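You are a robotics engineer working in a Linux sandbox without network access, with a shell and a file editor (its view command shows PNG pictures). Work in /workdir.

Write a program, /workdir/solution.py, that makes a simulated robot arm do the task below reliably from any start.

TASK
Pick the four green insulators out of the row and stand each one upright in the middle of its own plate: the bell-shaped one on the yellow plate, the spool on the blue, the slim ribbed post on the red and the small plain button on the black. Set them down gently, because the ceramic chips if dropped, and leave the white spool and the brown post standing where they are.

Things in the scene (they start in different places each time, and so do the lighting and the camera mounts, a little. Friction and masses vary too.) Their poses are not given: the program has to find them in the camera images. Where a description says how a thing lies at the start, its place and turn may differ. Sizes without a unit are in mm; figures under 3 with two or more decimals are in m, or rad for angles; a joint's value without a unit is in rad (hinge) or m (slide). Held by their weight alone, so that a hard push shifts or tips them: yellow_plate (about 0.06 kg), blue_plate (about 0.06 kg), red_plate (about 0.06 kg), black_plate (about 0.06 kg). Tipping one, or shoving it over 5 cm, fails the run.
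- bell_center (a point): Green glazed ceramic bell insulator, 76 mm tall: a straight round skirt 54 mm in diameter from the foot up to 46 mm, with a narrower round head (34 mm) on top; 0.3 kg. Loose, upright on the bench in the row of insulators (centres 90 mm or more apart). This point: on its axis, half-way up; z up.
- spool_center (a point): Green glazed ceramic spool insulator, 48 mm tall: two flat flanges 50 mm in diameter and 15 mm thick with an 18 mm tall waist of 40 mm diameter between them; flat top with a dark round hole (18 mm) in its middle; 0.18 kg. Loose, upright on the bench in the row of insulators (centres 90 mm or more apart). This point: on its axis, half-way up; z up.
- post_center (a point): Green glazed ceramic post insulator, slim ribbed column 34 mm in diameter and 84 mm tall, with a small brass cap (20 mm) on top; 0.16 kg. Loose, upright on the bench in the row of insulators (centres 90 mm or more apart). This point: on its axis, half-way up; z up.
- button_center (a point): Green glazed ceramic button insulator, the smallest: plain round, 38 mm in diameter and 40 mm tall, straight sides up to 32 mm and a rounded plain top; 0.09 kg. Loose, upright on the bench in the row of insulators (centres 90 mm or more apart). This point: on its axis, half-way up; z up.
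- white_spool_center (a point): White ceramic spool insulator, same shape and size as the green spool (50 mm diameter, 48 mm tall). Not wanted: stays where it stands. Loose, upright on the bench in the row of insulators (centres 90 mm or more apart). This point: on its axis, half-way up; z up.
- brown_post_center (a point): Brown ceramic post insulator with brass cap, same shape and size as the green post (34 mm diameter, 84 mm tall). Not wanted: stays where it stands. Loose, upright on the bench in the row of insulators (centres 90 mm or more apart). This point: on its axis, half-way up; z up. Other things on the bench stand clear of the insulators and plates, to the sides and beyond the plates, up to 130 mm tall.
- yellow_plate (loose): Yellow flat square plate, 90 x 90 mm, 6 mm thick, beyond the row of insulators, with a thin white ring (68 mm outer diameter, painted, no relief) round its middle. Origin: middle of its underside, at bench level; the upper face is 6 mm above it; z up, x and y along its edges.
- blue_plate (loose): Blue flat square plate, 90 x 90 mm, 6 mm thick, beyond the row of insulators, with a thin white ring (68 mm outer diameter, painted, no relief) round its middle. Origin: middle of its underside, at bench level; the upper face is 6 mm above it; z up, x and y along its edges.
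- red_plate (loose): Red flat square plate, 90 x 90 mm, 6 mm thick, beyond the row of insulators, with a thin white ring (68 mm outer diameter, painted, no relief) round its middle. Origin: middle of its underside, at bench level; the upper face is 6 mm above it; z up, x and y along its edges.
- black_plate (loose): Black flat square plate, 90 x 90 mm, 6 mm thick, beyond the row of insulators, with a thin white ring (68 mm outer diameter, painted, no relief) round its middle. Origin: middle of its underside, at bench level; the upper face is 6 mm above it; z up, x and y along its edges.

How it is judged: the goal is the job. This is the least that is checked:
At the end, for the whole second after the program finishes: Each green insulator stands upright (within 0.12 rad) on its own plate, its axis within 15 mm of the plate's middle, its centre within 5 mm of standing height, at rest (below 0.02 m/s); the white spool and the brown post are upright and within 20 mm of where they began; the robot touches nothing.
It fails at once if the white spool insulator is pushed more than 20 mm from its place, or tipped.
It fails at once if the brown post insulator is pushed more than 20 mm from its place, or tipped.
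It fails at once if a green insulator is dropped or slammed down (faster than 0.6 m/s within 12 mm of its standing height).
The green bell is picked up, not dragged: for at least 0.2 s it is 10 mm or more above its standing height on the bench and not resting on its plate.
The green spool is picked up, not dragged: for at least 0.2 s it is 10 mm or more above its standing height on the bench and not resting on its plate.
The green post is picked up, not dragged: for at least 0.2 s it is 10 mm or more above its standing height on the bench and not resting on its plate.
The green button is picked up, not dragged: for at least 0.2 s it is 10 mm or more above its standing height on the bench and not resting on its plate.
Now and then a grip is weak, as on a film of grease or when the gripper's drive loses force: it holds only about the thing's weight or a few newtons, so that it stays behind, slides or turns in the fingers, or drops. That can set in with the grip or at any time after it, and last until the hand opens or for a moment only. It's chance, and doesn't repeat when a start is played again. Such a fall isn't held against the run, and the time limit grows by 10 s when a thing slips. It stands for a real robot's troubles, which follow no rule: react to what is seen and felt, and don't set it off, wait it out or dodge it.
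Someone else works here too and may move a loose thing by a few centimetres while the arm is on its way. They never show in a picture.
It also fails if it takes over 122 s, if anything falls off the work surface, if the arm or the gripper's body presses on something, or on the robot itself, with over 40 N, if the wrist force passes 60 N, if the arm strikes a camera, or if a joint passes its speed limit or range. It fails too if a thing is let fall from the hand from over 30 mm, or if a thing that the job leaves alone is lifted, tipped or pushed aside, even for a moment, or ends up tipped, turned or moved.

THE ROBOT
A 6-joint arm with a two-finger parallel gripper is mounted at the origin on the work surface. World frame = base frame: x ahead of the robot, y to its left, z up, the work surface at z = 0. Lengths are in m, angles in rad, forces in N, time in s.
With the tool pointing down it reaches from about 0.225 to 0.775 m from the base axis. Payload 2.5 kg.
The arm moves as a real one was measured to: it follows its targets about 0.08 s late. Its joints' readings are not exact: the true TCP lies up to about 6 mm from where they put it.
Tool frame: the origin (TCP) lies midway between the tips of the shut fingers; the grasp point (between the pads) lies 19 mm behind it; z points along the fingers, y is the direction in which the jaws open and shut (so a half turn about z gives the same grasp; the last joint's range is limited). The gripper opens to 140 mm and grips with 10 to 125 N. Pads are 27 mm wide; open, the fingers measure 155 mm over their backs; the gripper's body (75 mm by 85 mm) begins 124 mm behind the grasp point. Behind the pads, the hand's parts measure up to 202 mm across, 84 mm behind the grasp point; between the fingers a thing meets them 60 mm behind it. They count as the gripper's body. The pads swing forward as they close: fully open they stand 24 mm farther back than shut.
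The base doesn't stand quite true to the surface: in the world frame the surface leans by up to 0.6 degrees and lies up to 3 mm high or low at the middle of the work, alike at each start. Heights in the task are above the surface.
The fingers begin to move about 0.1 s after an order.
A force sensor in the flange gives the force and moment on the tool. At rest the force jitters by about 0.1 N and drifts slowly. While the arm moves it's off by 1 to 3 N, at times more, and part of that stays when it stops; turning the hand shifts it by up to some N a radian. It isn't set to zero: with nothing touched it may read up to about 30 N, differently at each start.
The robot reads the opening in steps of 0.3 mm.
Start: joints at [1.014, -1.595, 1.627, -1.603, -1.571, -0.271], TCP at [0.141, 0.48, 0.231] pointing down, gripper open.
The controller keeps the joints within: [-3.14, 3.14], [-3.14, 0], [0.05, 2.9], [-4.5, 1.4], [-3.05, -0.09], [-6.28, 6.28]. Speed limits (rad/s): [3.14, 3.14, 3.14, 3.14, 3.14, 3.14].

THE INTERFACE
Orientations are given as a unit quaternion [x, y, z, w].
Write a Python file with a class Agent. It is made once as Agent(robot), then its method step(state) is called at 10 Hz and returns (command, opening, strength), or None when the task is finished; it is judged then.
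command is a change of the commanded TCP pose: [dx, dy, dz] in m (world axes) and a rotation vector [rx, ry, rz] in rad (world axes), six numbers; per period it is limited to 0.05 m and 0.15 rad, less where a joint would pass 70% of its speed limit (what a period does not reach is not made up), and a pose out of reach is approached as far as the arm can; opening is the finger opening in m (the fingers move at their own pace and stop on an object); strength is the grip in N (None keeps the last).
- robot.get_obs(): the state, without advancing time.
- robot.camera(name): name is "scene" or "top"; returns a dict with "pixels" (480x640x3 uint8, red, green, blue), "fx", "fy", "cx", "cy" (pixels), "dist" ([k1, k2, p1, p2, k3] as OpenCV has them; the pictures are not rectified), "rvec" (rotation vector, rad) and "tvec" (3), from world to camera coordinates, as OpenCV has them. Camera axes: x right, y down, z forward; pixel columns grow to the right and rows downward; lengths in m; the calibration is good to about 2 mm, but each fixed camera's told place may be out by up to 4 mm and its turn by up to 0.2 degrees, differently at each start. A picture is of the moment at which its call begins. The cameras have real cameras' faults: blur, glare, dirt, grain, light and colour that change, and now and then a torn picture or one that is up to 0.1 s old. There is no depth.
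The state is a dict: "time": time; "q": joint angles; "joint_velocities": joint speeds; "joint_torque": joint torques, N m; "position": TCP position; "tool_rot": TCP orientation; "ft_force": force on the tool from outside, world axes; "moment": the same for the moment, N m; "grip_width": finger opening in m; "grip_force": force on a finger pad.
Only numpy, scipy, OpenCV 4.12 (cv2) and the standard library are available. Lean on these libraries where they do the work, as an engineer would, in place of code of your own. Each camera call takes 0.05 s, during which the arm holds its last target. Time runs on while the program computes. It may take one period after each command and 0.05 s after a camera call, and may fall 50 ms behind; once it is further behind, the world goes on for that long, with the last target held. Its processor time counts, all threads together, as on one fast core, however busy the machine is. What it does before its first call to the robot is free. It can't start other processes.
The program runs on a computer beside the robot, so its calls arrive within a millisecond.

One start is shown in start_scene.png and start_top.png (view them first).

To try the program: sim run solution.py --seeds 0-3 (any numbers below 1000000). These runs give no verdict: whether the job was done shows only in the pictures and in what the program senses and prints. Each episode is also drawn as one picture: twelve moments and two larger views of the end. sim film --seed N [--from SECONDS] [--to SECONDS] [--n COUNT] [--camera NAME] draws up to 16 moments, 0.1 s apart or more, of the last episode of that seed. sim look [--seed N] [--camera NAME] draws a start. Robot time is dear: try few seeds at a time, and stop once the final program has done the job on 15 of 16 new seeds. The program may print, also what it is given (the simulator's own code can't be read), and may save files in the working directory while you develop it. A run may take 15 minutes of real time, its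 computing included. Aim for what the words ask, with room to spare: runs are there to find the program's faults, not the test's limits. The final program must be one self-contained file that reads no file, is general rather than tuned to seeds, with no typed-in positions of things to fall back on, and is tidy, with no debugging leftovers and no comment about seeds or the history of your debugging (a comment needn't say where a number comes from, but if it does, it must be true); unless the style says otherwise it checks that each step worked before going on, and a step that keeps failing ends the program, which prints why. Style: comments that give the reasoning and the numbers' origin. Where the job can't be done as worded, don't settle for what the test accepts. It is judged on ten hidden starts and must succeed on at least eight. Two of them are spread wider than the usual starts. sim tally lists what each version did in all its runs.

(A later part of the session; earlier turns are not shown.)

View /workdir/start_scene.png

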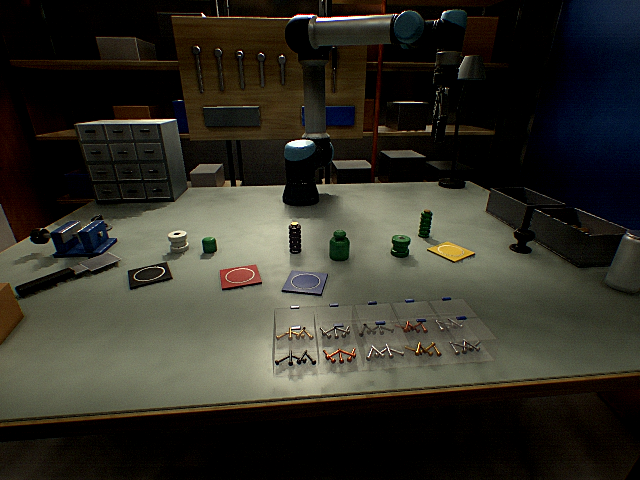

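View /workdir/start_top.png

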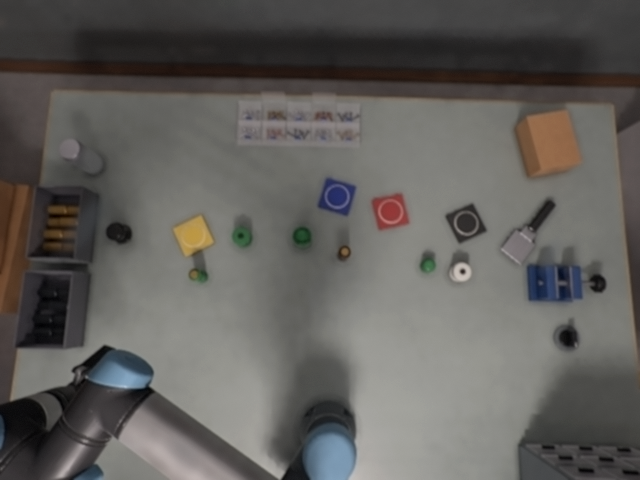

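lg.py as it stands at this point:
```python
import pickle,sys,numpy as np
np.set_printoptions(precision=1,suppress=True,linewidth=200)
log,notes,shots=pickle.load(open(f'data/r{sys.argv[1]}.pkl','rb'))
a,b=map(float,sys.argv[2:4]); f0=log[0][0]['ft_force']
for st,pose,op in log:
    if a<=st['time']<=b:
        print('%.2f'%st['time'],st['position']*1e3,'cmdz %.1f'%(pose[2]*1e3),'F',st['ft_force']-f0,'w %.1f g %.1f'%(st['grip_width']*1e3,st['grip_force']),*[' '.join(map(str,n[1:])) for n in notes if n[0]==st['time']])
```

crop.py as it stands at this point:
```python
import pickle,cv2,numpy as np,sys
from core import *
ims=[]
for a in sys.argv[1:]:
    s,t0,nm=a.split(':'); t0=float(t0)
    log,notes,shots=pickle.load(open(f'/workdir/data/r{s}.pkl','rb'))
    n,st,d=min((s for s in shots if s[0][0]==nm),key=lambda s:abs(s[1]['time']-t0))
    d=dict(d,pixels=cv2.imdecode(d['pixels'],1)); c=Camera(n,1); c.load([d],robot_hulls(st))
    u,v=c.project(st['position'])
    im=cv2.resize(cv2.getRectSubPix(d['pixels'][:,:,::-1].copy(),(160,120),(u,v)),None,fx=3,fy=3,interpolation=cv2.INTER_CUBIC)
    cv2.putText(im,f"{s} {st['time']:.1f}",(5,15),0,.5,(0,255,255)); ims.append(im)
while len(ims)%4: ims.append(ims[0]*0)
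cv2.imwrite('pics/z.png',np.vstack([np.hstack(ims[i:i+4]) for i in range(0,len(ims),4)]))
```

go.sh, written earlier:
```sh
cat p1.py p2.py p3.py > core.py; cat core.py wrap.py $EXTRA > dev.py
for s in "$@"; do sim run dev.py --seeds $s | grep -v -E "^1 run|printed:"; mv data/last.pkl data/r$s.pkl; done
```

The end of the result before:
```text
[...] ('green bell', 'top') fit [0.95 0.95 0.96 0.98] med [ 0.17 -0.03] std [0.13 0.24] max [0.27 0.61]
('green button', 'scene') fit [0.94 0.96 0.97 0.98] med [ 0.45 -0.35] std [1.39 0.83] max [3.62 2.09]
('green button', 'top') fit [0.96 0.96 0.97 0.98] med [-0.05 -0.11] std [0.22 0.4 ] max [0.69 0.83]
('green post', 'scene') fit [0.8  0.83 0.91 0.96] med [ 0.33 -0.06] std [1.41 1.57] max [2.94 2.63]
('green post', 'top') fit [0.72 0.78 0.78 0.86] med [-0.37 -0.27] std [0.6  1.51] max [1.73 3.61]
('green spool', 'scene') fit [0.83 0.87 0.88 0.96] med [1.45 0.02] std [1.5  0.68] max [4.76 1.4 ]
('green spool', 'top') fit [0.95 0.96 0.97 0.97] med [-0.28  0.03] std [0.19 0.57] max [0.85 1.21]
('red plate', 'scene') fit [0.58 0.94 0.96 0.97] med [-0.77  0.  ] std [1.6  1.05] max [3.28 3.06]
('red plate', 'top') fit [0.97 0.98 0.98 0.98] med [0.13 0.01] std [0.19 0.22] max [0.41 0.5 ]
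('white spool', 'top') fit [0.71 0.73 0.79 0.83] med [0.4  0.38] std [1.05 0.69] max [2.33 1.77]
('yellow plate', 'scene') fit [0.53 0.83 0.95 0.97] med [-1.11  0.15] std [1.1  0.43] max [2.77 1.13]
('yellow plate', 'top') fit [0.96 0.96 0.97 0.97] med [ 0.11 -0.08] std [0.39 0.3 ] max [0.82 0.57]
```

```bash
cd /workdir; cat > inj_tip.py <<'E'

_B=Agent
class Agent(_B):
    def first_survey(s):
        yield from super().first_survey()
        t=s.world.things['green post']
        g=yield from s.pick_up(t,True)
        yield from s.carry(g,np.array([0.36,np.clip(t.xy[1],-.2,.2)]),0.9)
        yield from s.move(0.01,lean=0.6)
        yield from s.lower(-0.01,0.002,4)
        yield from s.let_go(t)
        yield from s.take_stock(unsure=t)
        s.note('tipped',t.pos,t.lying,t.yaw,max(f for x,f in s.world.tried))
    def bother(s,t): return super().bother(t)-10*(t.shape=='post')
E
cat > inj_drop.py <<'E'

_B=Agent
class Agent(_B):
    done=()
    def carry(s,g,goal,yaw):
        if g.thing.shape not in s.done and len(s.done)<3:
            s.done+=(g.thing.shape,); s.dropat=s.state['time']+0.4+np.linalg.norm(goal-s.pose[:2])*6; s.w=g.width
            s.note('will drop',g.thing.shape,s.dropat)
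        return (yield from super().carry(g,goal,yaw))
    dropat=-9
    def bother(s,t): return super().bother(t)-10*(t.shape=='post')
    def step(s,st):
        r=super().step(st)
        if r and 0<=st['time']-s.dropat<0.3 and s.opening==0: return r[0],s.w+0.004,r[2]
        return r
E
EXTRA=inj_tip.py bash go.sh 7;  EXTRA=inj_drop.py bash go.sh 9
```

```text
seed 7: ran (92.07 s, 1.87 s of it while the program computed)
  peaks (forces smoothed over 0.04 s; joint_speed as a share of its limit): {'wrist_N': 50.85, 'joint_speed': 0.45}
       #11.0 low True 43.3
       #14.5 tipped [ 0.37983342 -0.12991061  0.017     ] True 0.9599 0.9349
       #21.1 low True 15.8
       #27.0 low True 15.3
       #34.5 low True 4.2
     38.5 s  the green post stands again
       #51.5 low True 6.9
     52.9 s  the green post is on the red plate
       #61.6 low True 8.3
     63.0 s  the green button is on the black plate
       #73.5 low True 7.8
     74.9 s  the green spool is on the blue plate
       #86.4 low True 8.3
     87.9 s  the green bell is on the yellow plate
     90.4 s  done; off the plates' middles: button 0.5 mm, post 2.9 mm, bell 0.8 mm, spool 2.0 mm
seed 7 drawn, picture: /workdir/pics/film_22_7.png
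seed 9: ran (94.29 s, 2.49 s of it while the program computed)
  peaks (forces smoothed over 0.04 s; joint_speed as a share of its limit): {'wrist_N': 24.08, 'joint_speed': 0.35}; upsets: ['bell was moved 22 mm at 8.5 s']
       #6.8 will drop post 9.3691
       #9.9 carry stopped 0.0 [array([ 0.2,  2.3, -0.3]), array([ 0.1,  2. , -0.8])]
       #10.8 low True 23.0
     12.0 s  the grip on the green post gave way
       #25.1 low True 8.4
     26.4 s  the green post is on the red plate
       #31.5 will drop bell 32.6726
       #33.1 carry stopped 0.0 [array([-0.1, -2. ,  0.4]), array([-0.2, -2.4,  0.9])]
       #34.0 low True 17.3
     35.2 s  the grip on the green bell gave way
       #46.5 low True 8.1
     47.9 s  the green bell is on the yellow plate
       #53.0 will drop button 57.2294
       #57.7 carry stopped 0.0 [array([-0.7, -3.9,  0.6]), array([-0.8, -4.2,  1.5])]
     59.2 s  the grip on the green button gave way
       #73.2 low True 7.9
       #74.9 low True 7.8
     76.2 s  the green button is on the black plate
       #88.8 low True 7.4
     90.2 s  the green spool is on the blue plate
     92.6 s  done; off the plates' middles: button 1.6 mm, bell 0.5 mm, spool 2.3 mm, post 0.9 mm
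seed 9 drawn, picture: /workdir/pics/film_23_9.png
```

```bash
cd /workdir; python3 lg.py 7 10.6 11.3; python3 lg.py 7 20 22.2;  python3 lg.py 7 26.5 35; python3 lg.py 9 9.3 11.2;python3 lg.py 9 32.7 34.3; python3 crop.py 9:9.6:s 9:9.9:s 9:10.1:s 9:33.3:s;  sim film --seed 7 --from 21 --to 37 --n 16 --camera scene
```

```text
10.66 [ 359.9 -165.6   36.7] cmdz 33.5 F [ 0.7 -0.1 -1.9] w 33.1 g 24.6
10.76 [ 359.9 -165.6   34.8] cmdz 31.6 F [-0.1 -0.7 -2.5] w 33.1 g 24.6
10.86 [ 360.1 -166.    33.4] cmdz 33.4 F [-0.6  3.3 15.7] w 33.1 g 25.9
10.96 [ 360.3 -166.4   33.3] cmdz 33.4 F [ 0.1  0.  10. ] w 33.1 g 25.4 low True 43.3
11.06 [ 360.2 -166.2   33.7] cmdz 33.4 F [ 1.  -0.7  2.9] w 33.1 g 24.9
11.16 [ 360.  -165.8   33.4] cmdz 33.4 F [ 1.  -0.2 -0.7] w 55.6 g 0.0
11.26 [ 360.  -165.8   33.4] cmdz 33.4 F [ 1.1 -0.5 -0.9] w 58.1 g 0.0
20.07 [ 379.8 -129.9   10. ] cmdz 7.5 F [ 0.6 -0.5  0.4] w 70.1 g 0.0
20.17 [ 379.8 -129.9    8.5] cmdz 6.0 F [ 0.8 -0.4  1. ] w 70.1 g 0.0
20.27 [ 379.8 -129.9    7.1] cmdz 4.5 F [ 0.8 -0.3  0.4] w 70.1 g 0.0
20.37 [ 379.8 -129.9    5.6] cmdz 3.1 F [ 0.3 -0.4  0.1] w 70.1 g 0.0
20.47 [ 379.8 -129.9    4.2] cmdz 1.6 F [ 0.1 -0.4  0.8] w 70.1 g 0.0
20.57 [ 379.8 -129.9    2.7] cmdz 0.2 F [-0.2 -1.1  0.8] w 70.1 g 0.0
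20.67 [ 379.8 -129.9    1.3] cmdz -1.3 F [ 0.3 -0.6  0.8] w 70.1 g 0.0
20.77 [ 379.8 -129.9   -0.2] cmdz -2.7 F [-0.  -0.8  1. ] w 70.1 g 0.0
20.87 [ 379.8 -129.9   -1.6] cmdz -4.2 F [ 0.2 -0.6  0.8] w 70.1 g 0.0
20.97 [ 380.3 -130.3   -2.3] cmdz -2.3 F [-14.4   9.9  42.1] w 70.1 g 20.6
21.07 [ 380.3 -130.3   -2.2] cmdz -1.6 F [-14.6   8.8  34.7] w 70.1 g 17.2 low True 15.8
21.17 [ 379.9 -130.    -1.8] cmdz 0.6 F [-2.3  0.1  3.2] w 70.1 g 1.2
21.27 [ 379.8 -129.9   -0.9] cmdz 4.2 F [-0.2 -0.9 -0.3] w 70.1 g 0.0
21.37 [ 379.8 -129.9    1.5] cmdz 7.8 F [ 0.8 -0.6 -0.5] w 70.1 g 0.0
21.47 [ 379.8 -129.9    5.1] cmdz 10.0 F [-0.3 -0.2 -0. ] w 70.1 g 0.0
21.57 [ 379.9 -130.     8.3] cmdz 10.7 F [ 0.  -0.3 -0.8] w 70.1 g 0.0
21.67 [ 379.9 -130.    10.1] cmdz 10.7 F [ 0.8 -0.3 -0.5] w 70.1 g 0.0
21.77 [ 379.9 -129.9   10.7] cmdz 10.7 F [ 0.6 -0.6 -0.5] w 70.1 g 0.0
21.97 [ 379.8 -129.9   10.7] cmdz 10.7 F [ 0.5 -0.7 -0.5] w 70.1 g 0.0
22.07 [ 379.8 -129.9   10.7] cmdz 10.7 F [ 0.6 -0.7 -0.8] w 47.5 g 0.3
22.17 [ 380.  -130.1   10.9] cmdz 10.7 F [-0.4 -0.3  2.8] w 32.5 g 25.2
26.57 [299.9 -79.9  14.9] cmdz 12.5 F [ 0.2  0.5 -2. ] w 32.5 g 24.8
26.67 [299.9 -79.9  13.5] cmdz 11.0 F [ 0.7 -0.7 -1.1] w 32.5 g 24.8
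26.77 [299.9 -79.9  12. ] cmdz 9.6 F [ 0.   0.5 -1.8] w 32.5 g 24.8
26.87 [300.2 -80.2  10.9] cmdz 10.9 F [-2.9  4.  22.1] w 32.5 g 26.7
26.97 [300.8 -80.6  11. ] cmdz 10.9 F [-1.4  2.  16.2] w 32.5 g 26.2 low True 15.3
27.07 [300.3 -80.3  11.1] cmdz 10.9 F [ 0.7 -0.5  3. ] w 32.5 g 25.2
27.17 [300.  -80.   10.9] cmdz 10.9 F [-0.5  0.3  0.5] w 43.9 g 0.0
27.27 [300.  -80.   10.9] cmdz 12.4 F [-0.2  0.2  0.2] w 43.9 g 0.0
27.37 [299.9 -80.   11.3] cmdz 15.9 F [-0.  -0.  -0.2] w 43.9 g 0.0
27.47 [299.9 -80.   13.3] cmdz 15.9 F [-0.9  0.3 -0.6] w 43.9 g 0.0
27.57 [299.9 -80.9  15.5] cmdz 16.0 F [-0.7 -0.7 -0. ] w 43.9 g 0.0
27.67 [299.6 -81.2  15.4] cmdz 16.1 F [ 0.2 -0.8 -0.9] w 43.9 g 0.0
27.77 [299.5 -81.4  15.5] cmdz 16.3 F [-1.1  0.9  0.2] w 43.9 g 0.0
27.87 [299.4 -81.8  15.6] cmdz 16.6 F [-0.1  0.8  0.7] w 43.9 g 0.0
27.97 [299.4 -82.3  15.8] cmdz 16.8 F [ 0.  -0.2 -1.6] w 43.9 g 0.0
28.07 [299.3 -82.8  16.1] cmdz 17.1 F [-1.2  0.4  0.2] w 43.9 g 0.0
28.17 [299.3 -83.1  16.4] cmdz 17.3 F [-0.9  0.  -1.1] w 43.9 g 0.0
28.27 [299.5 -83.2  16.7] cmdz 17.3 F [-0.2  2.5 -0.7] w 43.9 g 0.0
28.37 [299.8 -83.3  16.9] cmdz 17.3 F [-0.4  0.8 -1.6] w 43.9 g 0.0
28.47 [299.9 -83.4  17.1] cmdz 17.3 F [-1.   0.7 -1.5] w 43.9 g 0.0
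28.57 [300.  -83.5  17.3] cmdz 17.3 F [-0.6  1.2 -1. ] w 43.9 g 0.0
28.67 [300.  -83.5  17.3] cmdz 17.3 F [-0.6  1.1 -0.9] w 43.9 g 0.0
28.77 [300.1 -83.6  17.5] cmdz 17.3 F [-0.9  1.3 -0. ] w 32.2 g 26.0
28.87 [300.1 -83.6  17.5] cmdz 18.7 F [-0.8  1.5 -0.5] w 32.2 g 26.0
28.97 [299.9 -83.5  17.7] cmdz 22.7 F [-0.7  1.2 -3.3] w 32.2 g 25.8
29.07 [299.8 -83.5  19.7] cmdz 29.4 F [ 0.2  1.3 -3.6] w 32.2 g 25.8
29.17 [299.8 -83.5  24.3] cmdz 37.5 F [ 0.1  1.  -4.1] w 32.2 g 25.8
29.27 [299.8 -83.5  31.3] cmdz 45.6 F [-0.1  1.1 -3.2] w 32.2 g 25.8
29.37 [299.9 -83.5  39.3] cmdz 52.3 F [ 0.   0.9 -3.2] w 32.2 g 25.8
29.47 [300.  -83.5  47. ] cmdz 56.3 F [ 0.6  1.9 -2.6] w 32.2 g 25.8
29.57 [300.  -83.5  53. ] cmdz 57.7 F [-0.6  0.6 -3.1] w 32.2 g 25.8
29.67 [300.  -83.5  56.4] cmdz 57.7 F [-1.2  0.5 -3.8] w 32.2 g 25.8
29.77 [300.  -83.5  57.5] cmdz 57.7 F [-0.9  0.8 -3.5] w 32.2 g 25.8
29.87 [299.9 -83.5  57.5] cmdz 57.6 F [-1.1  0.9 -4.1] w 32.2 g 25.8
29.97 [299.8 -83.4  57.4] cmdz 57.4 F [-0.5  1.6 -3.5] w 32.2 g 25.8
30.07 [299.6 -83.2  57. ] cmdz 57.1 F [ 0.1  2.2 -4.3] w 32.2 g 25.8
30.17 [299.3 -83.   56.4] cmdz 56.8 F [ 0.2  0.8 -3.4] w 32.2 g 25.8
30.27 [299.1 -82.6  56. ] cmdz 56.6 F [-0.3  1.2 -2.8] w 32.2 g 25.8
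30.37 [299.1 -82.2  55.8] cmdz 56.4 F [ 0.5  0.  -4.2] w 32.2 g 25.7
30.47 [299.2 -81.7  55.7] cmdz 56.3 F [-0.8  1.8 -1.6] w 32.2 g 25.7
30.57 [299.2 -81.2  55.6] cmdz 56.2 F [ 0.   0.9 -2. ] w 32.2 g 25.7
30.67 [299.3 -80.6  55.5] cmdz 56.2 F [ 0.2  1.5 -2.4] w 32.2 g 25.7
30.77 [299.3 -80.1  55.5] cmdz 56.3 F [-1.4 -0.  -1.9] w 32.2 g 25.7
30.87 [299.4 -79.5  55.6] cmdz 56.4 F [ 0.1 -0.3 -1.7] w 32.2 g 25.7
30.97 [299.5 -78.9  55.8] cmdz 56.6 F [-0.6 -0.  -2.1] w 32.2 g 25.7
31.07 [299.6 -78.4  56. ] cmdz 56.8 F [ 0.6 -0.5 -1.3] w 32.2 g 25.8
31.17 [299.7 -77.9  56.3] cmdz 57.1 F [-0.1 -1.  -0.8] w 32.2 g 25.8
31.27 [299.7 -77.4  56.6] cmdz 57.4 F [-0.9 -0.5 -1.4] w 32.2 g 25.8
31.37 [299.8 -77.1  56.9] cmdz 57.6 F [-0.5 -0.8 -1.1] w 32.2 g 25.8
31.47 [299.9 -76.9  57.1] cmdz 57.7 F [-0.2 -1.4 -2.1] w 32.2 g 25.8
31.57 [299.9 -76.8  57.3] cmdz 57.7 F [-0.6 -1.2 -1.5] w 32.2 g 25.8
31.67 [299.9 -76.7  57.4] cmdz 57.7 F [-0.4 -1.  -0.9] w 32.2 g 25.8
31.77 [299.9 -76.5  57.5] cmdz 57.5 F [-0.4 -0.7 -0.9] w 32.2 g 25.8
31.87 [300.  -76.5  57.5] cmdz 57.0 F [-0.8 -0.5 -1. ] w 32.2 g 25.8
31.97 [300.  -76.5  57.3] cmdz 56.2 F [-0.4 -1.  -0.8] w 32.2 g 25.8
32.07 [300.  -76.6  56.7] cmdz 55.2 F [-0.9 -0.7 -0.3] w 32.2 g 25.8
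32.17 [300.  -76.5  55.9] cmdz 54.2 F [-0.6 -0.4 -0.7] w 32.2 g 25.8
32.27 [300.  -76.5  54.9] cmdz 53.3 F [-0.7 -0.6 -1.1] w 32.2 g 25.8
32.37 [300.  -76.5  53.9] cmdz 52.3 F [-1.1 -0.6 -0.9] w 32.2 g 25.8
32.47 [300.  -76.5  53. ] cmdz 51.3 F [-0.3  0.  -1.2] w 32.2 g 25.8
32.57 [300.  -76.5  52. ] cmdz 50.3 F [-1.2 -0.4 -1.1] w 32.2 g 25.8
32.67 [300.  -76.5  51. ] cmdz 49.4 F [-0.4 -0.7 -0.3] w 32.2 g 25.8
32.77 [300.  -76.5  50. ] cmdz 48.4 F [-0.3 -1.1 -1.4] w 32.2 g 25.8
32.87 [300.  -76.5  49.1] cmdz 47.4 F [-0.4 -1.  -1.3] w 32.2 g 25.8
32.97 [300.  -76.5  48.1] cmdz 46.4 F [ 0.1 -0.6 -1.1] w 32.2 g 25.8
33.07 [300.  -76.5  47.1] cmdz 45.5 F [-0.4 -1.2 -1. ] w 32.2 g 25.8
33.17 [300.  -76.5  46.1] cmdz 44.5 F [-0.1 -1.  -1.1] w 32.2 g 25.8
33.27 [300.  -76.5  45.2] cmdz 43.5 F [ 0.3 -1.3 -0.4] w 32.2 g 25.8
33.37 [300.  -76.5  44.2] cmdz 42.5 F [ 0.5 -1.2 -0.9] w 32.2 g 25.8
33.47 [300.  -76.5  43.2] cmdz 41.6 F [ 0.1 -1.1 -0.9] w 32.2 g 25.8
33.57 [300.  -76.5  42.2] cmdz 40.6 F [-0.1 -1.6 -1.2] w 32.2 g 25.8
33.67 [300.  -76.5  41.3] cmdz 39.6 F [-0.6 -1.6 -0.7] w 32.2 g 25.8
33.77 [300.  -76.5  40.3] cmdz 38.6 F [-0.4 -1.4 -1.1] w 32.2 g 25.8
33.87 [300.  -76.5  39.3] cmdz 37.7 F [-0.7 -1.6 -0.5] w 32.2 g 25.8
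33.97 [300.  -76.5  38.3] cmdz 36.7 F [-0.4 -1.3 -1. ] w 32.2 g 25.8
34.07 [300.  -76.5  37.4] cmdz 35.7 F [-0.5 -1.1 -0.7] w 32.2 g 25.8
34.17 [300.  -76.5  36.4] cmdz 34.7 F [-0.3 -1.3 -0.3] w 32.2 g 25.8
34.27 [300.  -76.5  35.4] cmdz 33.8 F [-0.2 -1.3 -0.9] w 32.2 g 25.8
34.37 [300.  -76.3  34.6] cmdz 34.6 F [-0.7 -0.6  9.4] w 32.2 g 26.2
34.47 [300.1 -76.1  34.6] cmdz 34.6 F [-1.  -0.7 11.7] w 32.2 g 26.2 low True 4.2
34.57 [300.  -76.3  34.8] cmdz 34.6 F [-0.4 -0.5  4.8] w 32.2 g 26.0
34.67 [300.  -76.5  34.6] cmdz 34.6 F [-0.6 -1.4  0.8] w 54.5 g 0.0
34.77 [300.  -76.5  34.6] cmdz 34.6 F [-0.4 -1.3  0.8] w 58.1 g 0.0
34.87 [300.  -76.5  34.6] cmdz 38.5 F [-0.7 -1.4  0.5] w 58.1 g 0.0
34.97 [299.9 -76.4  35.9] cmdz 50.0 F [-0.3 -1.1  0.4] w 58.1 g 0.0
9.32 [578.3  44.5  47.8] cmdz 48.0 F [-3.5 -0.  -3.7] w 33.1 g 24.6 slip green post [ 0.2  1.5 -0.3]
9.47 [584.2  31.6  47.8] cmdz 48.0 F [-2.8 -1.8 -3.6] w 33.1 g 24.6 slip green post [ 0.2  2.3 -0.3]
9.62 [590.5  19.   47.8] cmdz 48.0 F [-4.   0.1 -2. ] w 33.1 g 24.6 slip green post [ 0.1  2.  -0.8]
9.77 [596.9   6.4  48. ] cmdz 48.0 F [-3.1  0.2 -0.4] w 37.0 g 0.0
9.87 [599.6   0.9  48. ] cmdz 48.0 F [-0.9 -4.5  0.4] w 37.0 g 0.0 carry stopped 0.0 [array([ 0.2,  2.3, -0.3]), array([ 0.1,  2. , -0.8])]
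9.97 [597.4   5.6  48.1] cmdz 48.0 F [-2.3 -1.2 -0.5] w 32.5 g 25.8
10.07 [597.    6.3  48.1] cmdz 48.0 F [-2.1 -2.3 -0.7] w 32.5 g 25.8 slip green post [  0.1   2.  -17.9] slip green post [  0.1   2.  -17.9]
10.27 [597.    6.3  48.1] cmdz 48.0 F [-2.  -2.2 -0.5] w 32.5 g 25.8
10.37 [597.1   6.3  48.1] cmdz 48.0 F [-2.  -2.1 -0.4] w 32.5 g 25.8
10.47 [597.1   6.3  48.1] cmdz 47.7 F [-2.2 -2.1 -0.5] w 32.5 g 25.8
10.57 [597.1   6.3  48.1] cmdz 46.7 F [-3.1 -1.9  2.4] w 32.5 g 25.9
10.67 [597.2   6.3  48. ] cmdz 48.0 F [-5.8 -1.6 10.1] w 32.8 g 26.6
10.77 [597.3   6.3  48. ] cmdz 48.0 F [-3.8 -2.2  5.8] w 32.5 g 26.3 low True 23.0
10.87 [597.1   6.3  48.1] cmdz 48.0 F [-1.5 -2.2 -0.2] w 32.5 g 25.8
10.97 [596.9   6.4  48. ] cmdz 48.0 F [-2.2 -1.9 -0.6] w 55.0 g 0.0
11.07 [597.    6.4  48. ] cmdz 48.0 F [-2.2 -1.8 -0.9] w 58.1 g 0.0
11.17 [597.    6.4  48. ] cmdz 51.4 F [-2.3 -1.8 -0.7] w 58.1 g 0.0
32.83 [486.2  24.2  37.7] cmdz 38.0 F [-2.3 -3.5 -5.4] w 52.3 g 25.3 slip green bell [-0.2 -2.4  0.9]
32.98 [492.1  36.4  38. ] cmdz 38.0 F [-2.8 -2.9  0.6] w 56.4 g 0.0
33.08 [494.   41.7  38.1] cmdz 38.0 F [-1.9 -0.3 -1. ] w 56.4 g 0.0 carry stopped 0.0 [array([-0.1, -2. ,  0.4]), array([-0.2, -2.4,  0.9])]
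33.17 [492.8  37.4  38.3] cmdz 38.0 F [-1.2 -1.   3.8] w 51.7 g 24.9
33.27 [492.5  36.6  38.4] cmdz 38.0 F [-1.4 -0.3  2.5] w 51.7 g 24.9 slip green bell [ -0.2  -1.8 -10.1] slip green bell [ -0.2  -1.9 -10.1]
33.48 [492.5  36.6  38.4] cmdz 38.0 F [-1.3 -0.3  2.3] w 51.7 g 24.9
33.58 [492.5  36.7  38.3] cmdz 38.0 F [-1.2 -0.3  2.3] w 51.7 g 24.9
33.67 [492.5  36.6  38.4] cmdz 37.7 F [-1.1 -0.1  2.5] w 51.7 g 24.9
33.77 [492.6  36.6  38.3] cmdz 36.7 F [-2.7 -0.5  6.4] w 51.7 g 25.1
33.88 [492.7  36.6  38.2] cmdz 38.2 F [-8.4  0.5 20. ] w 51.7 g 26.1
33.98 [492.7  36.6  38.3] cmdz 38.2 F [-5.7 -0.2 10.3] w 51.7 g 25.4 low True 17.3
34.08 [492.4  36.5  38.4] cmdz 38.2 F [-2.1 -1.3  0.3] w 51.7 g 24.7
34.17 [492.1  36.4  38.2] cmdz 38.2 F [-2.6 -2.2 -1.3] w 74.2 g 0.0
34.27 [492.1  36.4  38.2] cmdz 38.2 F [-2.5 -2.1 -1.3] w 78.1 g 0.0
picture: /workdir/pics/part_1_7.png
```

View /workdir/pics/part_1_7.png

View /workdir/pics/z.png

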